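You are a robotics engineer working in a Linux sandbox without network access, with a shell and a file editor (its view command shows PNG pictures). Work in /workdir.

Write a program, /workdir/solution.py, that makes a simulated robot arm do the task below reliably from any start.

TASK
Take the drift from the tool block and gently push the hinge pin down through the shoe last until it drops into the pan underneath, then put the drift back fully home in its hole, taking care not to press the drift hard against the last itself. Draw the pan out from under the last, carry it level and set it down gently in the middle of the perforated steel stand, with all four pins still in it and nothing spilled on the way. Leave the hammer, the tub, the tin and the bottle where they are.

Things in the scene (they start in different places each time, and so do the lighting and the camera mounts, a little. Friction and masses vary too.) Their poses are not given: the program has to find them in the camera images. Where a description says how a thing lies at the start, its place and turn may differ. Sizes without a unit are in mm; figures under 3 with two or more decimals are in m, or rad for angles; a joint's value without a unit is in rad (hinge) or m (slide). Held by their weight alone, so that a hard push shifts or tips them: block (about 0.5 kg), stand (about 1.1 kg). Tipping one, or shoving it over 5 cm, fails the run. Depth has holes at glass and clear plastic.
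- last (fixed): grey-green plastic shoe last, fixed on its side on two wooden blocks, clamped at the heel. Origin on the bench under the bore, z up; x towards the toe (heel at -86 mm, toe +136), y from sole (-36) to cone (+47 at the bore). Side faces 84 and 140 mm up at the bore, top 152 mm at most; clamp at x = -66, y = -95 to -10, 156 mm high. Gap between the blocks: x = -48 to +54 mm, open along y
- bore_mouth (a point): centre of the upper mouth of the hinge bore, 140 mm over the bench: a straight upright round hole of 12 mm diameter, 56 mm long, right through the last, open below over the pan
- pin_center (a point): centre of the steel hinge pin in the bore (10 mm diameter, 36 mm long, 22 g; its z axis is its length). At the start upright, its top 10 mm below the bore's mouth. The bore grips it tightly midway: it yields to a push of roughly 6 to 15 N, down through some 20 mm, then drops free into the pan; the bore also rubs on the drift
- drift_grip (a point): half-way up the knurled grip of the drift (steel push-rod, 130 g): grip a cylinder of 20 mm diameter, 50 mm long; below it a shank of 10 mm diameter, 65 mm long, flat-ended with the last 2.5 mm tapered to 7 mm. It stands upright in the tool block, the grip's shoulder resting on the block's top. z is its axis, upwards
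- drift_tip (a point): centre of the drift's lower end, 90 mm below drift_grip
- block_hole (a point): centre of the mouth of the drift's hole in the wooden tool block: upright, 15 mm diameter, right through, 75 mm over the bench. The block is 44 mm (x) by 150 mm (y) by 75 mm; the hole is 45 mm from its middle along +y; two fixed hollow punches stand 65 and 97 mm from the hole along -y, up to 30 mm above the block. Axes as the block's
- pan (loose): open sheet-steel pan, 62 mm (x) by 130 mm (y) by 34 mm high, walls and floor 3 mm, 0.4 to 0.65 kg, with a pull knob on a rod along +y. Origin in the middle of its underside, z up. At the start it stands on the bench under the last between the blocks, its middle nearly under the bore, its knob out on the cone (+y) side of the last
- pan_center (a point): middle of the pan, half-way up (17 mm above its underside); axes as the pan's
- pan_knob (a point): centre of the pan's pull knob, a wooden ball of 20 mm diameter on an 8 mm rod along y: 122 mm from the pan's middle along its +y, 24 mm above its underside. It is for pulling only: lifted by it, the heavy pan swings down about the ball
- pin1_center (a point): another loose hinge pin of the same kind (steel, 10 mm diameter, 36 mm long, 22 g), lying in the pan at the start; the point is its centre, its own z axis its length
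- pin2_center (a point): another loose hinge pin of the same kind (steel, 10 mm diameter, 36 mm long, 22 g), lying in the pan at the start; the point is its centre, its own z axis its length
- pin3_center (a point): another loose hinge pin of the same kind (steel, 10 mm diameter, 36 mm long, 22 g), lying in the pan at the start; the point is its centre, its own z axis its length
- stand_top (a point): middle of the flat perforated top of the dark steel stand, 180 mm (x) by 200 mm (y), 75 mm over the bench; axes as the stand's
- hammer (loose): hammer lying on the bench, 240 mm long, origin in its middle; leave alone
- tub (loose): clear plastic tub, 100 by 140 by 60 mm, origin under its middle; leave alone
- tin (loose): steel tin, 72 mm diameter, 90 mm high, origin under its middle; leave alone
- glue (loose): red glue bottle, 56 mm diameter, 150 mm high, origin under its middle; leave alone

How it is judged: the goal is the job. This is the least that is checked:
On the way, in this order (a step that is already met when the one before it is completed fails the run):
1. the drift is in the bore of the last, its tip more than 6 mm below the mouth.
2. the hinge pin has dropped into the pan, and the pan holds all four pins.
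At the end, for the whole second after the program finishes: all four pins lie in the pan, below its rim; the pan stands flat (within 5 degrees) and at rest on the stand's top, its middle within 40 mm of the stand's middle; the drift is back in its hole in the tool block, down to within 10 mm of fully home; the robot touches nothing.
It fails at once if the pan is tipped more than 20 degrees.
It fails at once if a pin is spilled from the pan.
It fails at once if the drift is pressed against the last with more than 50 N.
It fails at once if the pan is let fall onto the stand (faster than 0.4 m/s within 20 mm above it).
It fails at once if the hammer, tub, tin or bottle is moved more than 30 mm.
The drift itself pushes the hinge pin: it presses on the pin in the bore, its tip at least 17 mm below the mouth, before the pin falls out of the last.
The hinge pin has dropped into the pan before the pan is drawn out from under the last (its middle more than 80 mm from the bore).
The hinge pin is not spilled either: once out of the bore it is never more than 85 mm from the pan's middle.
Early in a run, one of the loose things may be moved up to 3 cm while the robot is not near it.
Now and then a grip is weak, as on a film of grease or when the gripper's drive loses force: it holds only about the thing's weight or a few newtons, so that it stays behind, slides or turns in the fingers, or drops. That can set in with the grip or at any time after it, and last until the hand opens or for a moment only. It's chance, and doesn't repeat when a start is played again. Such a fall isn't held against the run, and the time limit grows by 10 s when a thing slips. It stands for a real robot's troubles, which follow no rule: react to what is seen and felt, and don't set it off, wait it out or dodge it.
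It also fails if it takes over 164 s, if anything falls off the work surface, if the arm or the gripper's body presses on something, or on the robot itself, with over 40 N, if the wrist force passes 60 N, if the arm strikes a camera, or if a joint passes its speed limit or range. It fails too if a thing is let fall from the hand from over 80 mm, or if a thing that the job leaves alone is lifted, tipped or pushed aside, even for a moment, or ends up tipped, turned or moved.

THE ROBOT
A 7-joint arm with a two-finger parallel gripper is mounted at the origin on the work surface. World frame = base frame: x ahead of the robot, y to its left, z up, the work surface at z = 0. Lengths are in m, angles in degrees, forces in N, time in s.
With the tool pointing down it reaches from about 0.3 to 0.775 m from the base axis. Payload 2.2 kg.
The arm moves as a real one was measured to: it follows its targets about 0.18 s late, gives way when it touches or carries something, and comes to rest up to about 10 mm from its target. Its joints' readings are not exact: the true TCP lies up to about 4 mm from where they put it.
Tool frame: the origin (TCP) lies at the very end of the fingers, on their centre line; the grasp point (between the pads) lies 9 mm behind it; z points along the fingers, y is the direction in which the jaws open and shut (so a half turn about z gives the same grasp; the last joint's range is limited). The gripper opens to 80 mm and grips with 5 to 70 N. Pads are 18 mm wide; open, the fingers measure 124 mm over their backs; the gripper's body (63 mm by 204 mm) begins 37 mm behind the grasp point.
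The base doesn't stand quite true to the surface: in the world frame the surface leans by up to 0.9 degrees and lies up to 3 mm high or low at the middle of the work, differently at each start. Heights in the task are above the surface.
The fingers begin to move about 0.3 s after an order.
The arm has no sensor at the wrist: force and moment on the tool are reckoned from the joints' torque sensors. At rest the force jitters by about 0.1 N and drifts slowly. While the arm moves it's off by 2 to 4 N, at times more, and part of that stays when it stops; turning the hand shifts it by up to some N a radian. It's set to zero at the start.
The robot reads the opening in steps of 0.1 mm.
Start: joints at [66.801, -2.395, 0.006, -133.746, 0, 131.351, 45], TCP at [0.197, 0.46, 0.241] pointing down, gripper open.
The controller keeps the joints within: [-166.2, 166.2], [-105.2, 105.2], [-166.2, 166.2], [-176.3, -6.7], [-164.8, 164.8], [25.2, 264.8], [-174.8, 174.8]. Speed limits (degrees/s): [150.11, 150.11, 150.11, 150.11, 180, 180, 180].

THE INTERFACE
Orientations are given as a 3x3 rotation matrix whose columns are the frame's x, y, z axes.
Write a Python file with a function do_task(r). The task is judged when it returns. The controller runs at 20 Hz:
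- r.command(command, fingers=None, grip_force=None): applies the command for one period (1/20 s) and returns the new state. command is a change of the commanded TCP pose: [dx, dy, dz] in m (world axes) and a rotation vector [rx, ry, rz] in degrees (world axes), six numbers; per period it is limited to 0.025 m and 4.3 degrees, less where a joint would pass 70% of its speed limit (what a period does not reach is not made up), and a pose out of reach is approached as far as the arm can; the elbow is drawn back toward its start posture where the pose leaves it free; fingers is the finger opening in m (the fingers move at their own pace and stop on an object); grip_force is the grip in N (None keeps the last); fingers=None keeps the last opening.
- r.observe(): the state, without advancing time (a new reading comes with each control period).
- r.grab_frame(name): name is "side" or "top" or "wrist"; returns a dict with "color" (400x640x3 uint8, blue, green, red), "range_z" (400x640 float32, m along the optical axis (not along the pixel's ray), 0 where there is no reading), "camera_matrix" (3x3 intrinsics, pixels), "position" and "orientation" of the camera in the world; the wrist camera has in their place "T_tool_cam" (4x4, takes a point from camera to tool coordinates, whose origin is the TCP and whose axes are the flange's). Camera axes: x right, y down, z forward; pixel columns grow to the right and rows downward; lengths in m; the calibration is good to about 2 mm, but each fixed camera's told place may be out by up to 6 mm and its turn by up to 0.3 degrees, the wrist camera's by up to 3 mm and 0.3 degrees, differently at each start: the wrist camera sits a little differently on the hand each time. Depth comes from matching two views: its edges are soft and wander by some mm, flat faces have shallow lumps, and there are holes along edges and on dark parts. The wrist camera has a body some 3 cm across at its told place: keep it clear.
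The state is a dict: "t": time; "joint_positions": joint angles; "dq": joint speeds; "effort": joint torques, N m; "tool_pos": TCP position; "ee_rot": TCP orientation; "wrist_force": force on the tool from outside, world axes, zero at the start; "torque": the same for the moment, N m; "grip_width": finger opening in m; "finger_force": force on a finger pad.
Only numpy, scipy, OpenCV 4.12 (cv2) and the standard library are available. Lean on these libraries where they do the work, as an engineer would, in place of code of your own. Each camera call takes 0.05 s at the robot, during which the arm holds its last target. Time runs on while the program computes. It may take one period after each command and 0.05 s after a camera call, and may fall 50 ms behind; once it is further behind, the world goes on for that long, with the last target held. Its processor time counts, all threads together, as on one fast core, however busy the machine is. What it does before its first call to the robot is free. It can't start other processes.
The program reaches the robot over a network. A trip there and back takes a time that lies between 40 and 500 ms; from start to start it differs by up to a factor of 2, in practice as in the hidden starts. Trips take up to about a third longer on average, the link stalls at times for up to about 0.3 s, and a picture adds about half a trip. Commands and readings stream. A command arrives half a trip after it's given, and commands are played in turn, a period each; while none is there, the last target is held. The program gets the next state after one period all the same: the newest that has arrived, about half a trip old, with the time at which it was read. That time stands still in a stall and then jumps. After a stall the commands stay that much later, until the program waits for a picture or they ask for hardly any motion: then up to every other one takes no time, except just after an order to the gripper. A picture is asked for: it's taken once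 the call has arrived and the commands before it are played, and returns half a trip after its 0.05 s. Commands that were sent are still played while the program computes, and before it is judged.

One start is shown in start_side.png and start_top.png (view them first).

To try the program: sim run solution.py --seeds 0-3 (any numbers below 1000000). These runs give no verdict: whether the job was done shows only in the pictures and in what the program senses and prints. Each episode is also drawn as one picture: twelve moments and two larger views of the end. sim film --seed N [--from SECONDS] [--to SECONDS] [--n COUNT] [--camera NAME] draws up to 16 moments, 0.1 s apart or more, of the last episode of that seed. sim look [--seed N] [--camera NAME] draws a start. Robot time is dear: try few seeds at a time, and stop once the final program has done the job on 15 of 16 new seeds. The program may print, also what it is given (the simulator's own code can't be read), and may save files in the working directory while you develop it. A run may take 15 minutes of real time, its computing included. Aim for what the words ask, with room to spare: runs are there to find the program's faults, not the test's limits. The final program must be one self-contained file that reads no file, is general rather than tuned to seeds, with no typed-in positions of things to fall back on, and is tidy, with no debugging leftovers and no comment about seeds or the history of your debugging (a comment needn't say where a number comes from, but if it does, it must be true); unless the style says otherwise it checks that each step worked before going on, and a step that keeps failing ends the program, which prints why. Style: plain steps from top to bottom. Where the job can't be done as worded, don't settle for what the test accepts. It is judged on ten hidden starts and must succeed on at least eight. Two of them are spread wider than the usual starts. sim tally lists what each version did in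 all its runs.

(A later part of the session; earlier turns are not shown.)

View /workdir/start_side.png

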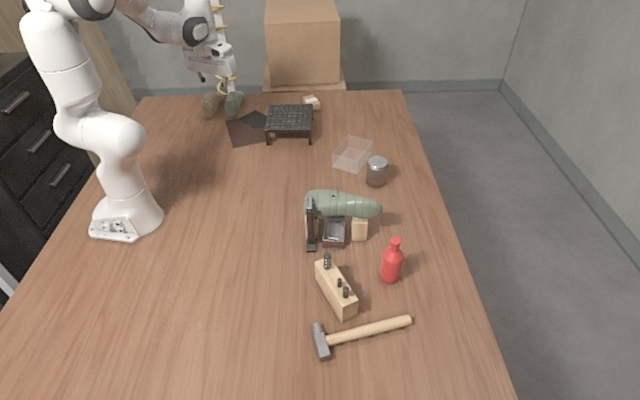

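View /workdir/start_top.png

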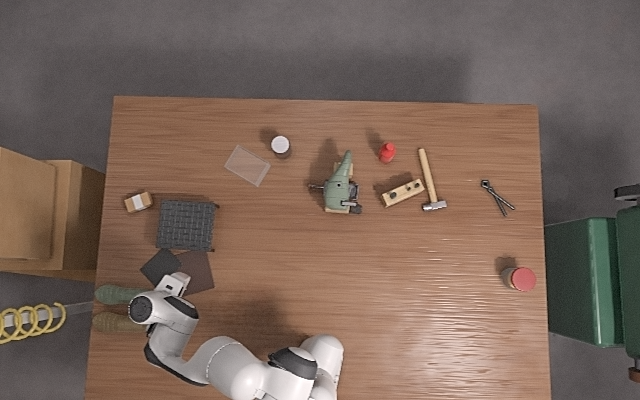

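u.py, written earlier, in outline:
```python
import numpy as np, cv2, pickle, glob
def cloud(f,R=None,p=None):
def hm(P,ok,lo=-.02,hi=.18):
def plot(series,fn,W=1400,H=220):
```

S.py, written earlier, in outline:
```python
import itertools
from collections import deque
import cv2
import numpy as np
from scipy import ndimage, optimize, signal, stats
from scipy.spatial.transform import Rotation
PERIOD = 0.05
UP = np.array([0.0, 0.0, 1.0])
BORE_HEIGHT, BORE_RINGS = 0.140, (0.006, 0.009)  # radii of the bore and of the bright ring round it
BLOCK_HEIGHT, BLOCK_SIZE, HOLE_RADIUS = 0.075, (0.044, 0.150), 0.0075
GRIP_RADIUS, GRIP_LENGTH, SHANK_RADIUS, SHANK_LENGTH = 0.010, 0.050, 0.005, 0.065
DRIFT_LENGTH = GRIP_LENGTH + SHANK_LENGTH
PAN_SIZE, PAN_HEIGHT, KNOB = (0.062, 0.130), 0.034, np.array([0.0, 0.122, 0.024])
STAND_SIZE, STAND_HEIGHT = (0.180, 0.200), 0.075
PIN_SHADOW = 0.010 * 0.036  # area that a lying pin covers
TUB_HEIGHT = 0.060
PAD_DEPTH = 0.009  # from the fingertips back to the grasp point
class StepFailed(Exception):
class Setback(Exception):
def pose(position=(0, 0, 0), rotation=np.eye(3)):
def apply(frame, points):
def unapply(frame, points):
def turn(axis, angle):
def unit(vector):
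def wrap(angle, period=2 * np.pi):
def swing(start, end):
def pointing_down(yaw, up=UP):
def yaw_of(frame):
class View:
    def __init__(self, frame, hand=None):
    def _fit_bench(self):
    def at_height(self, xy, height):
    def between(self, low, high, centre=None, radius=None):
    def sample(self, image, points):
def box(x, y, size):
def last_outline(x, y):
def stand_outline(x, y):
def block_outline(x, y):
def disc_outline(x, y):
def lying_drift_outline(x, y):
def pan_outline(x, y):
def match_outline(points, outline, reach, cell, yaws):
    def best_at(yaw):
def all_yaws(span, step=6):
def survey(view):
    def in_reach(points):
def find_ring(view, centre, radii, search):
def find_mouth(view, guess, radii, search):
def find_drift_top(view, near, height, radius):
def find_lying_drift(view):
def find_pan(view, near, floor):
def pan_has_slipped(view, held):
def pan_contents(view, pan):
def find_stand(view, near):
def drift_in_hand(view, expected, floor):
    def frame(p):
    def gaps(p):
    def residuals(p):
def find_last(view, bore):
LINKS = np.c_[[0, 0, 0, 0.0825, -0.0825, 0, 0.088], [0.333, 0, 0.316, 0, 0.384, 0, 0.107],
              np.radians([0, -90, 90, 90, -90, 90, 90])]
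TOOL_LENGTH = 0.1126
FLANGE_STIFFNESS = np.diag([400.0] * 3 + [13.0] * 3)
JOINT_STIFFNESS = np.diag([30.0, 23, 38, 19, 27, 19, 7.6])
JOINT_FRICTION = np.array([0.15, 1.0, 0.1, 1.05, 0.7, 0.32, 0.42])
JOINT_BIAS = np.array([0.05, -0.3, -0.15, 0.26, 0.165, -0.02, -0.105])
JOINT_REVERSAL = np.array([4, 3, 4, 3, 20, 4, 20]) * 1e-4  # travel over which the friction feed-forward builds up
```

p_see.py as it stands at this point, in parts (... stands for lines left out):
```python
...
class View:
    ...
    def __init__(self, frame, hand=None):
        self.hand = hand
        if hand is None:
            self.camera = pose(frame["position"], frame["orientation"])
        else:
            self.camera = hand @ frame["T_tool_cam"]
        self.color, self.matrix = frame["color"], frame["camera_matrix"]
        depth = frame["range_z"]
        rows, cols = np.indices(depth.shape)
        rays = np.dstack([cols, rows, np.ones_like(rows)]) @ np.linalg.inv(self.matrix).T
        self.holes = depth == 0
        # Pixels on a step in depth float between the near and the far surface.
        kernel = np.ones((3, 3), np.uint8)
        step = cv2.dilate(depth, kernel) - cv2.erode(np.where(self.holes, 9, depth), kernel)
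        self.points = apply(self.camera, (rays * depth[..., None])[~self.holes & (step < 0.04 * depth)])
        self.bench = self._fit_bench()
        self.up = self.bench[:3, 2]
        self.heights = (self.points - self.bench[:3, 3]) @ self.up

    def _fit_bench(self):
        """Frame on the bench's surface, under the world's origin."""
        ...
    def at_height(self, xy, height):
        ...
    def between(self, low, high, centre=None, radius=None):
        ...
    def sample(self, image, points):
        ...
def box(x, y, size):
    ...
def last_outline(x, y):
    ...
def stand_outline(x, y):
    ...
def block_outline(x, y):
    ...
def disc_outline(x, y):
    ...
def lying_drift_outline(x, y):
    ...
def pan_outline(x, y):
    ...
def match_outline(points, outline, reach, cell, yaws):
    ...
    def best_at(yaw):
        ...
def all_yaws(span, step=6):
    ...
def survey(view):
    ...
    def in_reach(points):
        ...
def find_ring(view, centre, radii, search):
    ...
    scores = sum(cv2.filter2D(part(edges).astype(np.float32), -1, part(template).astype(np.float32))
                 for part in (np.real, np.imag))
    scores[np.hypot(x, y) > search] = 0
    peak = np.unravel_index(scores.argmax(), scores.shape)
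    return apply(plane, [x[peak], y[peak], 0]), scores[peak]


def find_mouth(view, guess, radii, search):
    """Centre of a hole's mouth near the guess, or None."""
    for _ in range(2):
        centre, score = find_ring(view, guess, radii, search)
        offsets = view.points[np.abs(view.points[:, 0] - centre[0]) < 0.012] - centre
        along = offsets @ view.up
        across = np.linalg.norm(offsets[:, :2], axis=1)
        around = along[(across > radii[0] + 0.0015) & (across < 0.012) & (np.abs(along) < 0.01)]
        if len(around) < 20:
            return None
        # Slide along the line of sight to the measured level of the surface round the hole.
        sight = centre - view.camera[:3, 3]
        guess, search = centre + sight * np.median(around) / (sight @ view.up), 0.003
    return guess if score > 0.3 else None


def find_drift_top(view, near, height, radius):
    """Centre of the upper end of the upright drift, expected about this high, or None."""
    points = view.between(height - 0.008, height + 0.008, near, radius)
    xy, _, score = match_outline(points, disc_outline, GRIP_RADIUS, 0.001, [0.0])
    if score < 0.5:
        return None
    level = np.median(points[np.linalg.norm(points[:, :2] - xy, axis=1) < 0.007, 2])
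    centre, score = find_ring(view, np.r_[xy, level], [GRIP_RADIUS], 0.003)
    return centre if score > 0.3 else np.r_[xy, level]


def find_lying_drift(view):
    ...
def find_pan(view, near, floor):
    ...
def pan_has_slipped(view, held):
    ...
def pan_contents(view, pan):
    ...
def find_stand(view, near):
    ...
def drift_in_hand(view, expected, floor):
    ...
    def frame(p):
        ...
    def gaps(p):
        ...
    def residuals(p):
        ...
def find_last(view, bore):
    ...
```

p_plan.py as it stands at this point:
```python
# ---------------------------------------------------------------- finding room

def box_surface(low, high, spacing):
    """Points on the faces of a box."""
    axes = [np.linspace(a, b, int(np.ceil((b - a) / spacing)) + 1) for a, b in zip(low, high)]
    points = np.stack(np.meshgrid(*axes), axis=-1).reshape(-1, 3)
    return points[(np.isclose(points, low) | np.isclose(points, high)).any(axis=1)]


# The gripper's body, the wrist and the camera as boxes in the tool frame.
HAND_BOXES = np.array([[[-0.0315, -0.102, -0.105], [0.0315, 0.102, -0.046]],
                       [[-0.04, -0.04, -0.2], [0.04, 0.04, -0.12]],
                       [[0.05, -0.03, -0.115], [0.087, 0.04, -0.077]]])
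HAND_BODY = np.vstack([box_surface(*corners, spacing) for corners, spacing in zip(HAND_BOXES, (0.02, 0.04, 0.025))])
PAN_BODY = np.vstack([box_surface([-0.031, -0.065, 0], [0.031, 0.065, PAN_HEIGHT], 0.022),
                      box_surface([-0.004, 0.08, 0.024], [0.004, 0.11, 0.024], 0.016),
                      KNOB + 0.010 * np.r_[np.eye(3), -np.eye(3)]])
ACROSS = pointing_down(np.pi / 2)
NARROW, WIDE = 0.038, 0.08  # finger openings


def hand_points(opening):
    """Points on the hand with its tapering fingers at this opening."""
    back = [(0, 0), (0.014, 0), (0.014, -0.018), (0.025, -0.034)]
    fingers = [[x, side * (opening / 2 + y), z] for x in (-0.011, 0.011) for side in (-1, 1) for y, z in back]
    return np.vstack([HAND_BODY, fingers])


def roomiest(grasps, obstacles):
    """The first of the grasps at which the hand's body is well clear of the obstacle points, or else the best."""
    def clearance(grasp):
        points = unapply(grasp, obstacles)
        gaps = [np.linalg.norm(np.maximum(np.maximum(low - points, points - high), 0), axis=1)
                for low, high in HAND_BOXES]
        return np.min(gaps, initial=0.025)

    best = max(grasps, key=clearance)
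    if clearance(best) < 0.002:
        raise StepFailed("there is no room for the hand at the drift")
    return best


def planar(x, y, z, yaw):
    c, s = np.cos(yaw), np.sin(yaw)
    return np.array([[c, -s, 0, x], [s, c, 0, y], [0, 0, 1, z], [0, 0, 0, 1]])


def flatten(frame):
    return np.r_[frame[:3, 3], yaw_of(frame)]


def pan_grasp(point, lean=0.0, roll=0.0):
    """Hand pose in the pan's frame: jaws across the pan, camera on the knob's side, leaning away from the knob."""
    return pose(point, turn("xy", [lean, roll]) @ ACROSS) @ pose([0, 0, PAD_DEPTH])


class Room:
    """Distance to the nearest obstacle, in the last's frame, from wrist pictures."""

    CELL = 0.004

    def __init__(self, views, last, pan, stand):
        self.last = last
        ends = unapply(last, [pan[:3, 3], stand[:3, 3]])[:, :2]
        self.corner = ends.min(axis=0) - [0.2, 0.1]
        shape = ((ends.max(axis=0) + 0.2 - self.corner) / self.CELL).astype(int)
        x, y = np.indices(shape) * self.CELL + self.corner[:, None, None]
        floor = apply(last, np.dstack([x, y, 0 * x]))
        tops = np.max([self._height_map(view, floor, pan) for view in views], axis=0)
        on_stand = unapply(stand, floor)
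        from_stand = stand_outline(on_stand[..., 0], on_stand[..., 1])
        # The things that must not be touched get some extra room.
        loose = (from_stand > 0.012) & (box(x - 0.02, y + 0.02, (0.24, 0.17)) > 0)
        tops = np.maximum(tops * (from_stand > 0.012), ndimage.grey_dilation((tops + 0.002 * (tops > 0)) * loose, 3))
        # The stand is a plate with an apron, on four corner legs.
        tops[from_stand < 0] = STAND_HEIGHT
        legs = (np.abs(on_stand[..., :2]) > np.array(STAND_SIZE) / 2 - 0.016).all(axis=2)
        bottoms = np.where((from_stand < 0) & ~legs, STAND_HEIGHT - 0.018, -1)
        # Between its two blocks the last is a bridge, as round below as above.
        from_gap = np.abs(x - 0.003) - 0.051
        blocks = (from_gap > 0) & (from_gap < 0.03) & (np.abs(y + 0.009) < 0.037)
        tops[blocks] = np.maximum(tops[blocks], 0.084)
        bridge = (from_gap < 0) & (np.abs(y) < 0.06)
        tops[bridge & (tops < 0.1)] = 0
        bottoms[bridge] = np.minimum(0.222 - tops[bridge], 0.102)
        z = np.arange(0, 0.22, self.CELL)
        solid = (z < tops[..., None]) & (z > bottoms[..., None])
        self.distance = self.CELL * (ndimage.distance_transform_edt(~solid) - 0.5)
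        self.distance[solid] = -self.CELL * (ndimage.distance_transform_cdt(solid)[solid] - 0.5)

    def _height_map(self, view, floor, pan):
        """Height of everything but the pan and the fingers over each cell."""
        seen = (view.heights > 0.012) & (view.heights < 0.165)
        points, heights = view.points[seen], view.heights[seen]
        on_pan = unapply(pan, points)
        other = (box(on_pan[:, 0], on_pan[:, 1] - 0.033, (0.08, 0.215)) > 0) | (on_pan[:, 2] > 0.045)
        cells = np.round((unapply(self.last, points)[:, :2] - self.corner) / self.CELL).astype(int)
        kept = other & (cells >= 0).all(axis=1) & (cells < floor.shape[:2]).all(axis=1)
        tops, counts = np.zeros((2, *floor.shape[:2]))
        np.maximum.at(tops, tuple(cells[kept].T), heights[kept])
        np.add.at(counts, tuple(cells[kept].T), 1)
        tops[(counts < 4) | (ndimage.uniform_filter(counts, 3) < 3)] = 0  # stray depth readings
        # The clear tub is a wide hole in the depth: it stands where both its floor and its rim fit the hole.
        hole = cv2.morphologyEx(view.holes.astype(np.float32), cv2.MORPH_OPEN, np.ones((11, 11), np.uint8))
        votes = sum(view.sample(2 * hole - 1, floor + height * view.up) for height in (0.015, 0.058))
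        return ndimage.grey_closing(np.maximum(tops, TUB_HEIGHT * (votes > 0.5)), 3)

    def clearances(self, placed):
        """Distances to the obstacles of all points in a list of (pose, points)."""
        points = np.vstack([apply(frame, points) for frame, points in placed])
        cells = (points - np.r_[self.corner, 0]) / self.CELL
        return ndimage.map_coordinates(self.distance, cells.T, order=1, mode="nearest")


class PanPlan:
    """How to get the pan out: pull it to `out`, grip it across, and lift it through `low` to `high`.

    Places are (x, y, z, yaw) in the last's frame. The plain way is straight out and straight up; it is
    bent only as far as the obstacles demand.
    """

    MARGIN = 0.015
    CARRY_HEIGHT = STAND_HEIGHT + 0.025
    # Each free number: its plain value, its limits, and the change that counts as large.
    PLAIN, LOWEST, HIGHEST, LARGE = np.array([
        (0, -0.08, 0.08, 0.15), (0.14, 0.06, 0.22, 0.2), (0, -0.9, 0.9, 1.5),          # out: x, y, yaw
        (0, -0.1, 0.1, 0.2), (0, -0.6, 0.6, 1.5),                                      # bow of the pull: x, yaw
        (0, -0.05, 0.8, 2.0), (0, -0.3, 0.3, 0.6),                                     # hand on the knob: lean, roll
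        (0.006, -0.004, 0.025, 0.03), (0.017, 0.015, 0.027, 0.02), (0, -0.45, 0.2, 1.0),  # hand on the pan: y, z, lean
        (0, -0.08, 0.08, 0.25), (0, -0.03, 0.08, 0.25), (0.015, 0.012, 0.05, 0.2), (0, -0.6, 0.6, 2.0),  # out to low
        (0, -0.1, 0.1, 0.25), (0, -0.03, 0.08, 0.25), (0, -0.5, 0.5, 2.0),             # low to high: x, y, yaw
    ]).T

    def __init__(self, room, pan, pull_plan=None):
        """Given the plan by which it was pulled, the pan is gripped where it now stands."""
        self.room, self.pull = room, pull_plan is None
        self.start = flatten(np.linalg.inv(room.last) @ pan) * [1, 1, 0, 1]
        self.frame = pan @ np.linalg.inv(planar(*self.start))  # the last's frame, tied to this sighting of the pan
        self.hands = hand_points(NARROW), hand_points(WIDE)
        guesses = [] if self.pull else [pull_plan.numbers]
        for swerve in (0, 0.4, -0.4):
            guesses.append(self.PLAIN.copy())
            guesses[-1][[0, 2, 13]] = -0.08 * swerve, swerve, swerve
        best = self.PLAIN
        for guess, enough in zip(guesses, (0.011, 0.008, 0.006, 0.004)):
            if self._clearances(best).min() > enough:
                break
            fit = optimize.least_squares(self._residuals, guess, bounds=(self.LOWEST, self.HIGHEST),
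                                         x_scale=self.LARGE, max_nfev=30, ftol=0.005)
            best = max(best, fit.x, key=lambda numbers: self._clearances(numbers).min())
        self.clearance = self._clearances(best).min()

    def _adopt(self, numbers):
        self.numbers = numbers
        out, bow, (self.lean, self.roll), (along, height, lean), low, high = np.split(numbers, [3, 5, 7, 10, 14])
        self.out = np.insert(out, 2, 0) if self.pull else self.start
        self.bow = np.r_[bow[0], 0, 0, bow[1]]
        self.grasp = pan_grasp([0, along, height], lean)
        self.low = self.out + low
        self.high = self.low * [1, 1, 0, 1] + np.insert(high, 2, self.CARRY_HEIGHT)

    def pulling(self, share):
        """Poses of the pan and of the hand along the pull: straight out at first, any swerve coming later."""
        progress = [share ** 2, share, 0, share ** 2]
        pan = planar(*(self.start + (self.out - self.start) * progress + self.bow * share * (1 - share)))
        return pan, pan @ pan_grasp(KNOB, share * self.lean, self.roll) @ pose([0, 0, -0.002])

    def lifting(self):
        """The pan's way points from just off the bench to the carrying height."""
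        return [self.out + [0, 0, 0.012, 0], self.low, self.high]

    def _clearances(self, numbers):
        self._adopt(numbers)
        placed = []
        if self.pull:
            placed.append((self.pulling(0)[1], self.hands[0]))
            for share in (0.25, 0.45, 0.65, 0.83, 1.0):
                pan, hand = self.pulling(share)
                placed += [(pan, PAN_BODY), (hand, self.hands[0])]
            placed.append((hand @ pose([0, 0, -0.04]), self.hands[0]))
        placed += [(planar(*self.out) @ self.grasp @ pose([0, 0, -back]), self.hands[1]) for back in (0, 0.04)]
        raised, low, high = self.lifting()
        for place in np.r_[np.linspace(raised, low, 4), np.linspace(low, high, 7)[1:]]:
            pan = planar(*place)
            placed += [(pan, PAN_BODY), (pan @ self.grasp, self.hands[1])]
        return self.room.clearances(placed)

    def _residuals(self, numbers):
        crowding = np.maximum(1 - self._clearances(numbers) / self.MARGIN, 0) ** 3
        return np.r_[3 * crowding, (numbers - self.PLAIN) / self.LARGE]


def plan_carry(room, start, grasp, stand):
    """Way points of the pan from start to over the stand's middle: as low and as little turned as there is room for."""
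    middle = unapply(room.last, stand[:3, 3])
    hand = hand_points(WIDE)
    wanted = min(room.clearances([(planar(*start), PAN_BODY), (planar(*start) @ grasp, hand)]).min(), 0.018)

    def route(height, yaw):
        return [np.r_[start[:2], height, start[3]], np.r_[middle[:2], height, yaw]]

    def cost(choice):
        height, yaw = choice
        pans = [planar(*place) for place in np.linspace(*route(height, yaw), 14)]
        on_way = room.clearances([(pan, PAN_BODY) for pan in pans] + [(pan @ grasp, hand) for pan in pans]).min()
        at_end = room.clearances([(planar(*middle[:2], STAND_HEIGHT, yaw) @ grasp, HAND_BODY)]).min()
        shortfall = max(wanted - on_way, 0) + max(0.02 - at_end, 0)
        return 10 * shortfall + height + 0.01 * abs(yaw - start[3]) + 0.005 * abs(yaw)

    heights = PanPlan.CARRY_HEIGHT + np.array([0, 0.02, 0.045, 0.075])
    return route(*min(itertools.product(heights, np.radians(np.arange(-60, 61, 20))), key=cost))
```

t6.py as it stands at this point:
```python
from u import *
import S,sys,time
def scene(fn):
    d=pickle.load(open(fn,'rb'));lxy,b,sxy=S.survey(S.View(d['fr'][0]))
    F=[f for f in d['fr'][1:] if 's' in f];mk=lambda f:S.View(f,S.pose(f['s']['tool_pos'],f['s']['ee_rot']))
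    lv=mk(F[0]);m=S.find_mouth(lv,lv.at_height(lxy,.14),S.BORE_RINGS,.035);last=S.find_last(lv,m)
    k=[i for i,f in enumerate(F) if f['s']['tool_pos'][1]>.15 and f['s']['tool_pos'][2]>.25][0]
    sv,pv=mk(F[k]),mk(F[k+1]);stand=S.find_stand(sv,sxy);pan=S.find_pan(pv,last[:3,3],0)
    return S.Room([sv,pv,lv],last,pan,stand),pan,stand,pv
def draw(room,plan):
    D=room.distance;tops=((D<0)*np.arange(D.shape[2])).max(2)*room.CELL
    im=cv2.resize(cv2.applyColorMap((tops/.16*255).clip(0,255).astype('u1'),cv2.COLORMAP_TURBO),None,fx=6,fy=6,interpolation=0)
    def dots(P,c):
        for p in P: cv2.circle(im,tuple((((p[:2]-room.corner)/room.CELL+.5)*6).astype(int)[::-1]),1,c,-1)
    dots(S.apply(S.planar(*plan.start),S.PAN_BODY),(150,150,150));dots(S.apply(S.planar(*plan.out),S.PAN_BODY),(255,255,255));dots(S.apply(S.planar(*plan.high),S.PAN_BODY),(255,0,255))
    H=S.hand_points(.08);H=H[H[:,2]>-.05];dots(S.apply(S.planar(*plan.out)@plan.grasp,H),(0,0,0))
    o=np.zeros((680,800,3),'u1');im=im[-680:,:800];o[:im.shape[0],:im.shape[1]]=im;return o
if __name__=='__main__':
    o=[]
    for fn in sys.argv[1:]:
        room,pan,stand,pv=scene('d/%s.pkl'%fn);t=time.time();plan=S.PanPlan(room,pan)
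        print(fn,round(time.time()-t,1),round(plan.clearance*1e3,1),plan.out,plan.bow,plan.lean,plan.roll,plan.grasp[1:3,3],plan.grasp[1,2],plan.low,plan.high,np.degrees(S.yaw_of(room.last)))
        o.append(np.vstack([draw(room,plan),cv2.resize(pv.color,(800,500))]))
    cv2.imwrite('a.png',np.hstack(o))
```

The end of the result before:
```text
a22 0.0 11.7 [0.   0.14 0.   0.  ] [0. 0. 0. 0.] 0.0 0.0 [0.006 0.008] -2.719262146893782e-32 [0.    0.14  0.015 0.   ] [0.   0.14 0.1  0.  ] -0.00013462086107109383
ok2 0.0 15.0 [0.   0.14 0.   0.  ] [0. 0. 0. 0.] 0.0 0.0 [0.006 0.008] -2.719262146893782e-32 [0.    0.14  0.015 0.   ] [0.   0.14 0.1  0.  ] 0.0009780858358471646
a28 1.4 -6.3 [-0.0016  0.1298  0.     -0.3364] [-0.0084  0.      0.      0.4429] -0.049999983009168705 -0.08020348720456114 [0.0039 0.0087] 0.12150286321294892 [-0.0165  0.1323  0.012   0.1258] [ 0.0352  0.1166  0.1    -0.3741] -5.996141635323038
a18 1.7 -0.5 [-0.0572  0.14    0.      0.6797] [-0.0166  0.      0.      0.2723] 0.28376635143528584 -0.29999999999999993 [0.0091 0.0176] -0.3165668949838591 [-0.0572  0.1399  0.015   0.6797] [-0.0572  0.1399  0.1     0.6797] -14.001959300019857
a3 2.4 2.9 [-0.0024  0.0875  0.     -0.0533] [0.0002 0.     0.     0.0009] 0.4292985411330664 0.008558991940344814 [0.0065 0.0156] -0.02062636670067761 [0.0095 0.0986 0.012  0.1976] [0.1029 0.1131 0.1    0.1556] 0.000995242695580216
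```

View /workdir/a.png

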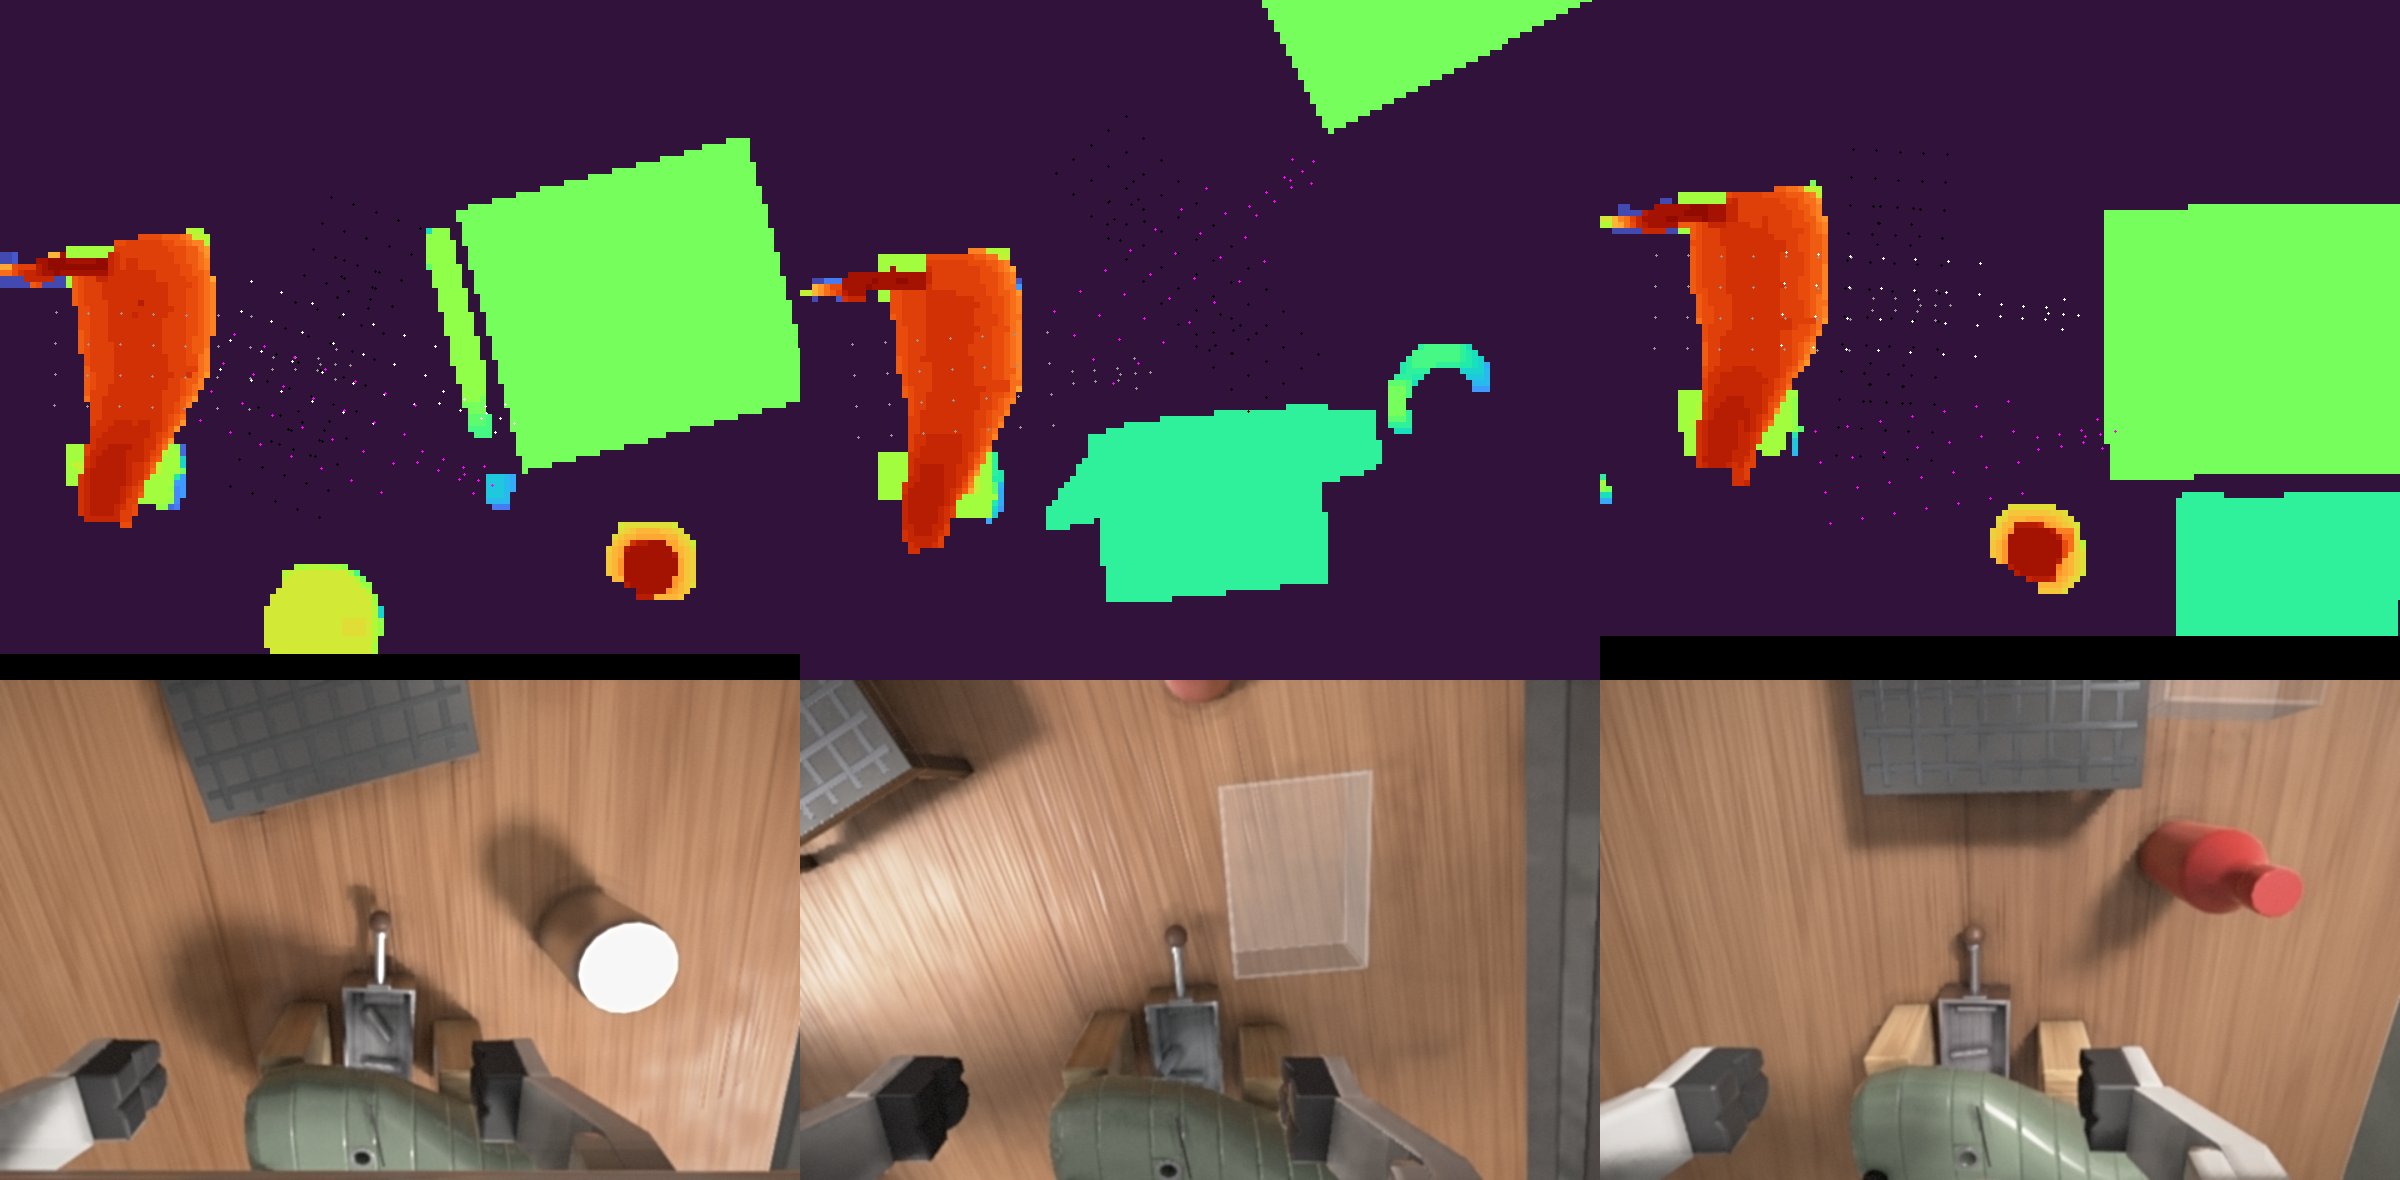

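```bash
cd /workdir; python3 -c "
from u import *
import S
o=[]
for n in ['a28','a18','a22','a3']:
    d=pickle.load(open('d/%s.pkl'%n,'rb'));sxy=S.survey(S.View(d['fr'][0]))[2]
    f=[f for f in d['fr'][1:] if f['s']['tool_pos'][1]>.15 and f['s']['tool_pos'][2]>.25][0];v=S.View(f,S.pose(f['s']['tool_pos'],f['s']['ee_rot']))
    st=S.find_stand(v,sxy);print(sxy,st[:3,3],S.yaw_of(st));im=f['color'].copy()
    q=S.unapply(v.camera,S.apply(st,[[.09,.1,0],[-.09,.1,0],[-.09,-.1,0],[.09,-.1,0]]))@v.matrix.T
    cv2.polylines(im,[(q[:,:2]/q[:,2:]).astype('i4')],True,(0,255,255));o.append(np.hstack([im,hm(wcloud(f),f['range_z']>0)]))
cv2.imwrite('a.png',np.vstack(o))"
```

View /workdir/a.png

```text
[0.5997 0.3162] [0.5878 0.3215 0.078 ] 0.14676741448266126
[0.4573 0.3323] [0.4632 0.3572 0.08  ] 0.2304867194429374
[0.4088 0.4054] [0.437  0.3999 0.0737] 0.418907988344905
[0.5989 0.247 ] [0.6206 0.2464 0.0771] 0.021102585194210023
```

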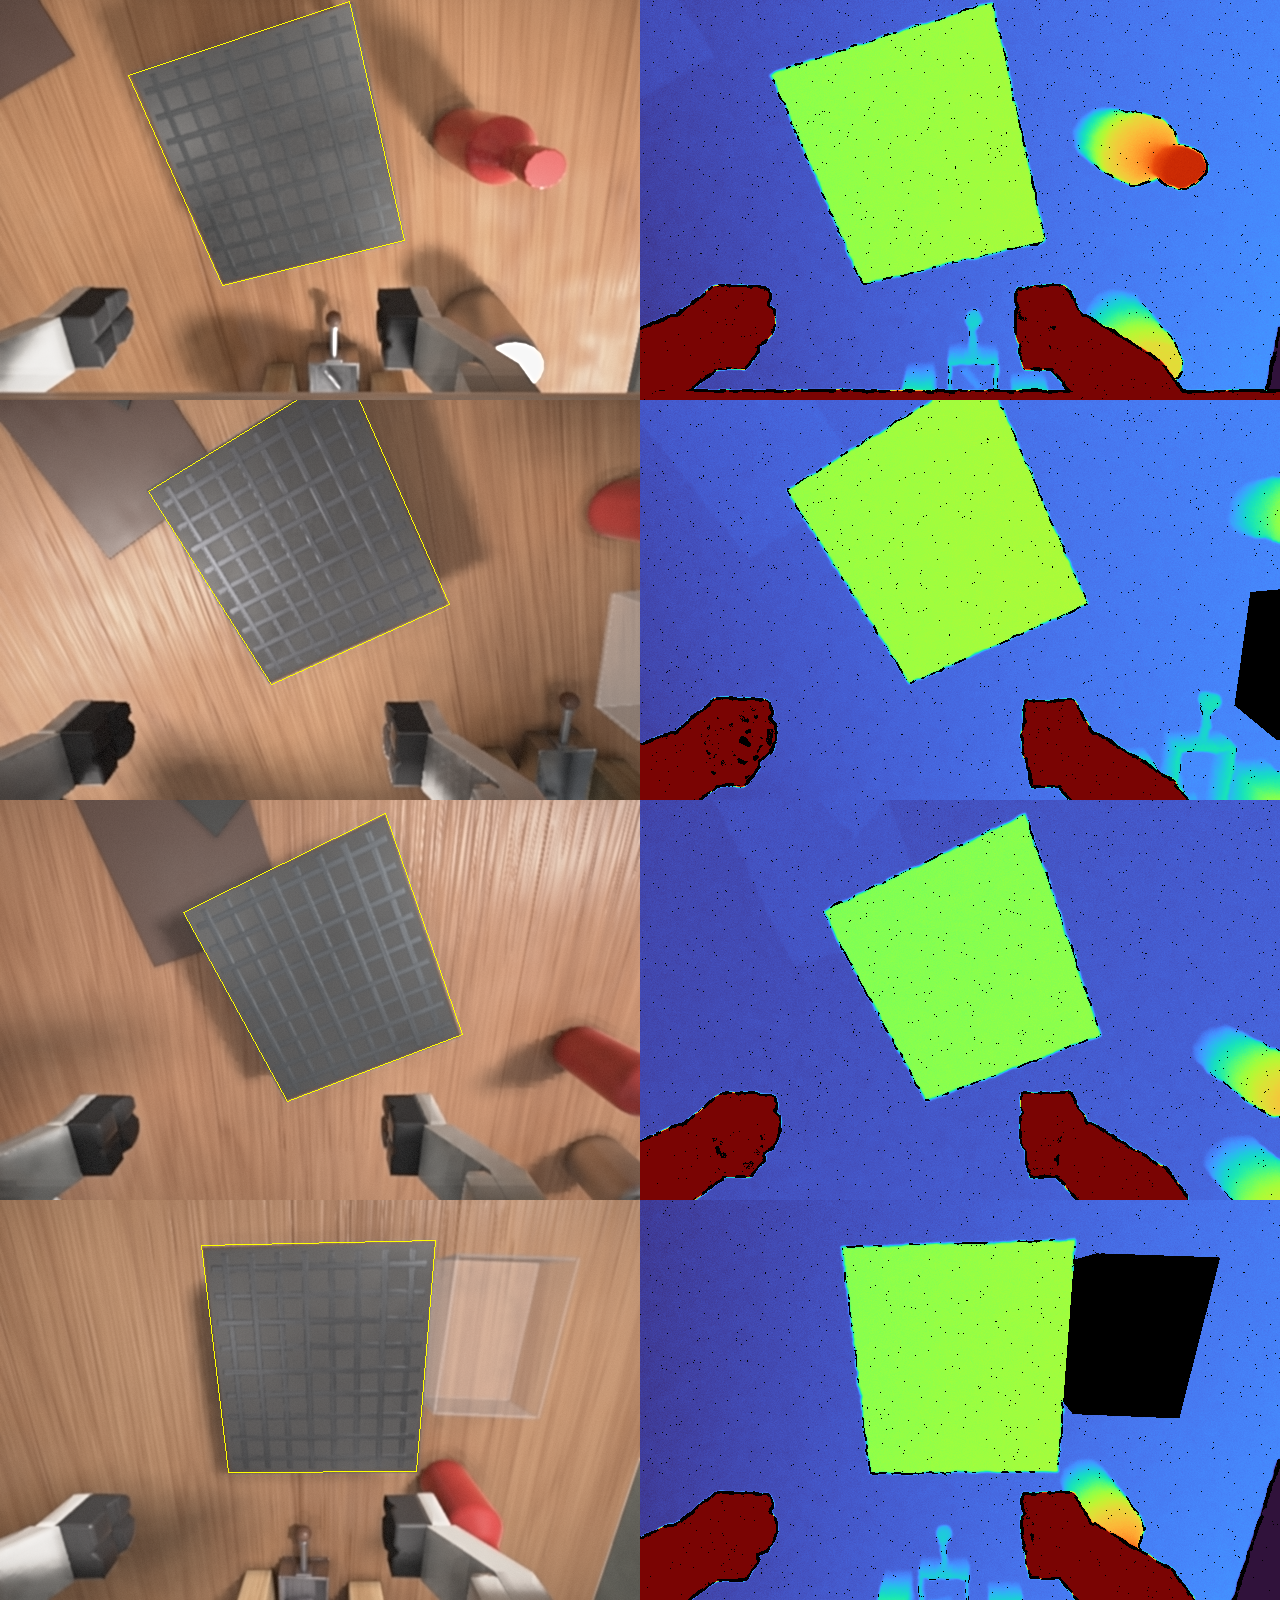

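```bash
cd /workdir; python3 - <<'E'
s=open('p_see.py').read()
s=s.replace('''        self.points = apply(self.camera, (rays * depth[..., None])[~self.holes & (step < 0.04 * depth)])
''','''        sound = ~self.holes & (step < 0.04 * depth)
        self.points = apply(self.camera, (rays * depth[..., None])[sound])
''').replace('''        self.heights = (self.points - self.bench[:3, 3]) @ self.up
''','''        self.heights = (self.points - self.bench[:3, 3]) @ self.up
        self.bare = np.zeros(depth.shape, np.float32)  # 1 where a pixel shows the bench
        self.bare[sound] = self.heights < 0.008
''')
i=s.index("def find_mouth");j=s.index("def find_drift_top")
s=s[:i]+'''def find_mouth(view, guess, radii, search):
    """Centre of a hole's mouth near the guess, or None."""
    for _ in range(2):
        centre, score = find_ring(view, guess, radii, search)
        offsets = view.points[np.abs(view.points[:, 0] - centre[0]) < 0.012] - centre
        along = offsets @ view.up
        across = np.linalg.norm(offsets[:, :2], axis=1)
        around = along[(across > radii[0] + 0.0015) & (across < 0.012) & (np.abs(along) < 0.01)]
        if len(around) < 20:
            return None
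        # Slide along the line of sight to the measured level of the surface round the hole.
        level, sight = np.median(around), centre - view.camera[:3, 3]
        guess, search = centre + sight * level / (sight @ view.up), 0.003
    solid = np.sum((across < 0.003) & (np.abs(along - level) < 0.0015)) > 0.06 * len(around)
    return guess if score > 0.45 and not solid else None


'''+s[j:]
open('p_see.py','w').write(s)

p=open('p_plan.py').read()
i=p.index("class Room");j=p.index("        # The stand is a plate")
p=p[:i]+'''class Room:
    """Distance to the nearest obstacle, in the last's frame."""

    CELL = 0.004

    def __init__(self, views, overhead, last_view, last, pan, stand):
        """The wrist views and the overhead one must be fresh; last_view is used for the fixed last only."""
        self.last = last
        ends = unapply(last, [pan[:3, 3], stand[:3, 3]])[:, :2]
        self.corner = ends.min(axis=0) - [0.2, 0.1]
        self.shape = tuple(((ends.max(axis=0) + 0.2 - self.corner) / self.CELL).astype(int))
        x, y = np.indices(self.shape) * self.CELL + self.corner[:, None, None]
        floor = apply(last, np.dstack([x, y, 0 * x]))
        on_stand = unapply(stand, floor)
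        from_stand = stand_outline(on_stand[..., 0], on_stand[..., 1])
        from_last = box(x - 0.02, y + 0.025, (0.23, 0.16))
        tops = np.max([self._height_map(view, pan, 0.012, 4) for view in views]
                      + [self._height_map(last_view, pan, 0.012, 4) * (from_last < 0)], axis=0)
        # Tall things that the wrist camera saw only in part, and the clear tub, which is a wide hole in the
        # depth, are taken to stand wherever the wrist camera does not see through to the bench.
        suspected = ndimage.grey_dilation(self._height_map(overhead, pan, 0.06, 0.5), 5) * (from_last > 0.02)
        suspected *= from_stand > 0.025
        for view in views + [overhead]:
            size = 5 if view is overhead else 11
            hole = cv2.morphologyEx(view.holes.astype(np.float32), cv2.MORPH_OPEN, np.ones((size, size), np.uint8))
            suspected = np.maximum(suspected, TUB_HEIGHT * (view.sample(hole, floor + 0.03 * view.up) > 0.5))
        bare = [view.sample(view.bare, floor + height * view.up) > 0.5 for view in views for height in (0.01, 0.058)]
        tops = np.maximum(tops, ndimage.grey_opening(suspected * ~np.any(bare, axis=0), 2))
        # The things that must not be touched get some extra room.
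        tops *= from_stand > 0.012
        tops = np.maximum(tops, ndimage.grey_dilation((tops + 0.002) * (tops > 0) * (from_last > 0), 3))
'''+p[j:]
i=p.index("    def _height_map");j=p.index("    def clearances")
p=p[:i]+'''    def _height_map(self, view, pan, lowest, density):
        """Height over each cell of what is not the pan or the fingers; sparser points than density are noise."""
        seen = (view.heights > lowest) & (view.heights < 0.165)
        points, heights = view.points[seen], view.heights[seen]
        on_pan = unapply(pan, points)
        other = (box(on_pan[:, 0], on_pan[:, 1] - 0.033, (0.08, 0.215)) > 0) | (on_pan[:, 2] > 0.045)
        cells = np.round((unapply(self.last, points)[:, :2] - self.corner) / self.CELL).astype(int)
        kept = other & (cells >= 0).all(axis=1) & (cells < self.shape).all(axis=1)
        tops, counts = np.zeros((2, *self.shape))
        np.maximum.at(tops, tuple(cells[kept].T), heights[kept])
        np.add.at(counts, tuple(cells[kept].T), 1)
        tops[np.minimum(counts, ndimage.uniform_filter(counts, 3)) < density] = 0
        return ndimage.grey_closing(tops, 3)

'''+p[j:]
p=p.replace("np.linspace(low, high, 7)[1:]","np.linspace(low, high, 10)[1:]")
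open('p_plan.py','w').write(p)
E
sed -i "s/S.Room(\[sv,pv,lv\],last/S.Room([sv,pv],S.View([f for f in d['fr'] if f['name']=='top'][-1]),lv,last/; s/F=\[f for f in d\['fr'\]\[1:\] if 's' in f\]/F=[f for f in d['fr'][1:] if 's' in f and f['name']=='wrist']/" t6.py
cat p_head.py p_see.py p_arm.py p_plan.py p_main.py > S.py; python3 t6.py a22 ok2;python3 t6.py a28 a18 a3
cat > t8.py <<'E'
from t6 import *
from scipy import optimize
from multiprocessing import Pool
def job(fn):
    room,pan,stand,pv=scene('d/%s.pkl'%fn);p=S.PanPlan(room,pan);rng=np.random.default_rng(0);R=[]
    for k in range(40):
        g=np.clip(p.PLAIN+(p.HIGHEST-p.LOWEST)*rng.normal(size=17)*.2,p.LOWEST+1e-4,p.HIGHEST-1e-4)
        f=optimize.least_squares(p._residuals,g,bounds=(p.LOWEST,p.HIGHEST),x_scale=p.LARGE,max_nfev=40,ftol=.003);R.append((p._clearances(f.x).min(),f.x))
    R.sort(key=lambda r:-r[0]);return fn,np.round([r[0]*1e3 for r in R],1),np.array([r[1] for r in R[:4]]).round(3)
for r in Pool(3).map(job,['a28','a18','a3']): print(*r,sep='\n')
E
OMP_NUM_THREADS=1 python3 t8.py
```

View /workdir/a.png

```text
a22 0.0 11.7 [0.   0.14 0.   0.  ] [0. 0. 0. 0.] 0.0 0.0 [0.006 0.008] -2.719262146893782e-32 [0.    0.14  0.015 0.   ] [0.   0.14 0.1  0.  ] -0.00013462086107109383
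ok2 0.0 15.0 [0.   0.14 0.   0.  ] [0. 0. 0. 0.] 0.0 0.0 [0.006 0.008] -2.719262146893782e-32 [0.    0.14  0.015 0.   ] [0.   0.14 0.1  0.  ] 0.0009780858358471646
a28 1.3 9.8 [ 0.0164  0.0765  0.     -0.1587] [0. 0. 0. 0.] 0.6739323113391368 -0.2101099029746476 [0.0066 0.0082] -0.11188281120531642 [ 0.0115  0.1022  0.0121 -0.2716] [ 0.0181  0.1445  0.1    -0.4225] -5.996141635323038
a18 1.2 6.9 [-0.0566  0.1339  0.      0.6285] [0.0002 0.     0.     0.0389] 0.22226064485030925 -0.29999981076492177 [0.0069 0.0147] -0.31066039264324574 [-0.0574  0.1323  0.015   0.6237] [-0.0577  0.1322  0.1     0.6226] -14.001959300019857
a3 0.9 10.5 [ 0.0109  0.0892  0.     -0.0243] [-0.  0.  0. -0.] 0.43915196949706903 0.006028902367808136 [0.0056 0.0082] -0.05112244578458684 [ 0.0408  0.0959  0.012  -0.4569] [ 0.0509  0.1334  0.1    -0.4891] 0.000995242695580216
a28
[11.1 11.  10.9 10.9 10.8 10.6 10.4 10.3  9.9  9.8  9.8  9.8  9.8  9.5  9.1  9.   8.9  8.8  8.5  7.9  6.6  6.   1.6 -0.9 -1.1 -2.  -3.4 -3.6 -4.3 -5.2 -5.2
 -5.3 -5.4 -6.  -6.  -6.  -6.  -6.  -6.  -6. ]
[[ 0.009  0.092  0.018  0.     0.     0.554  0.119  0.006  0.017 -0.047  0.002  0.022  0.016 -0.39   0.01   0.027 -0.096]
 [ 0.01   0.09  -0.043  0.     0.     0.535  0.134  0.006  0.017 -0.046  0.003  0.024  0.016 -0.334  0.008  0.027 -0.087]
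 [ 0.008  0.09   0.004  0.     0.     0.564  0.11   0.007  0.017 -0.051  0.004  0.024  0.031 -0.361  0.013  0.028 -0.06 ]
 [ 0.01   0.091 -0.033  0.     0.     0.542  0.133  0.006  0.017 -0.044  0.002  0.024  0.016 -0.34   0.009  0.027 -0.094]]
a18
[  6.9   6.9   6.9   6.9   6.9   6.9   6.9   6.9   6.9   6.9   4.6   4.    3.    2.    1.7   1.6   1.5   1.4   1.4   1.4   1.4   1.4   1.3   1.3   1.3   1.2
   0.9   0.8  -0.2  -9.9 -10.  -10.6 -10.6 -10.7 -10.8 -12.3 -12.7 -12.8 -12.9 -15.5]
[[-0.058  0.134  0.648  0.001  0.037  0.197 -0.3    0.008  0.023 -0.289  0.001 -0.001  0.015  0.001  0.001 -0.     0.002]
 [-0.058  0.134  0.654  0.002  0.02   0.192 -0.3    0.008  0.023 -0.269  0.    -0.001  0.015 -0.     0.    -0.     0.001]
 [-0.057  0.133  0.646  0.001  0.018  0.186 -0.3    0.008  0.022 -0.32   0.    -0.     0.015 -0.     0.    -0.    -0.   ]
 [-0.058  0.134  0.657  0.001  0.014  0.185 -0.3    0.008  0.023 -0.267 -0.    -0.001  0.015 -0.002 -0.    -0.    -0.   ]]
a3
[ 11.3  11.1  11.1  11.1  11.1  11.   10.9  10.9  10.8  10.8  10.8  10.7  10.4  10.4   9.8   9.7   9.7   8.5   0.1  -2.1  -2.5  -3.2  -3.3  -3.7  -4.9  -5.
  -5.3  -5.4  -5.8  -6.   -6.   -6.   -6.   -6.   -6.   -6.   -6.2  -8.  -15.6 -18. ]
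[[-0.006  0.088  0.025  0.     0.     0.424 -0.008  0.007  0.017 -0.078 -0.028  0.027  0.012  0.526  0.     0.035  0.018]
 [-0.005  0.087  0.024  0.     0.     0.407 -0.006  0.007  0.017 -0.081 -0.028  0.026  0.012  0.514  0.     0.038  0.018]
 [ 0.011  0.091 -0.023 -0.    -0.     0.463  0.006  0.006  0.017 -0.038  0.03   0.009  0.023 -0.439  0.012  0.032  0.006]
 [ 0.011  0.089 -0.021 -0.    -0.     0.434  0.004  0.006  0.017 -0.051  0.03   0.01   0.023 -0.442  0.012  0.033  0.013]]
```

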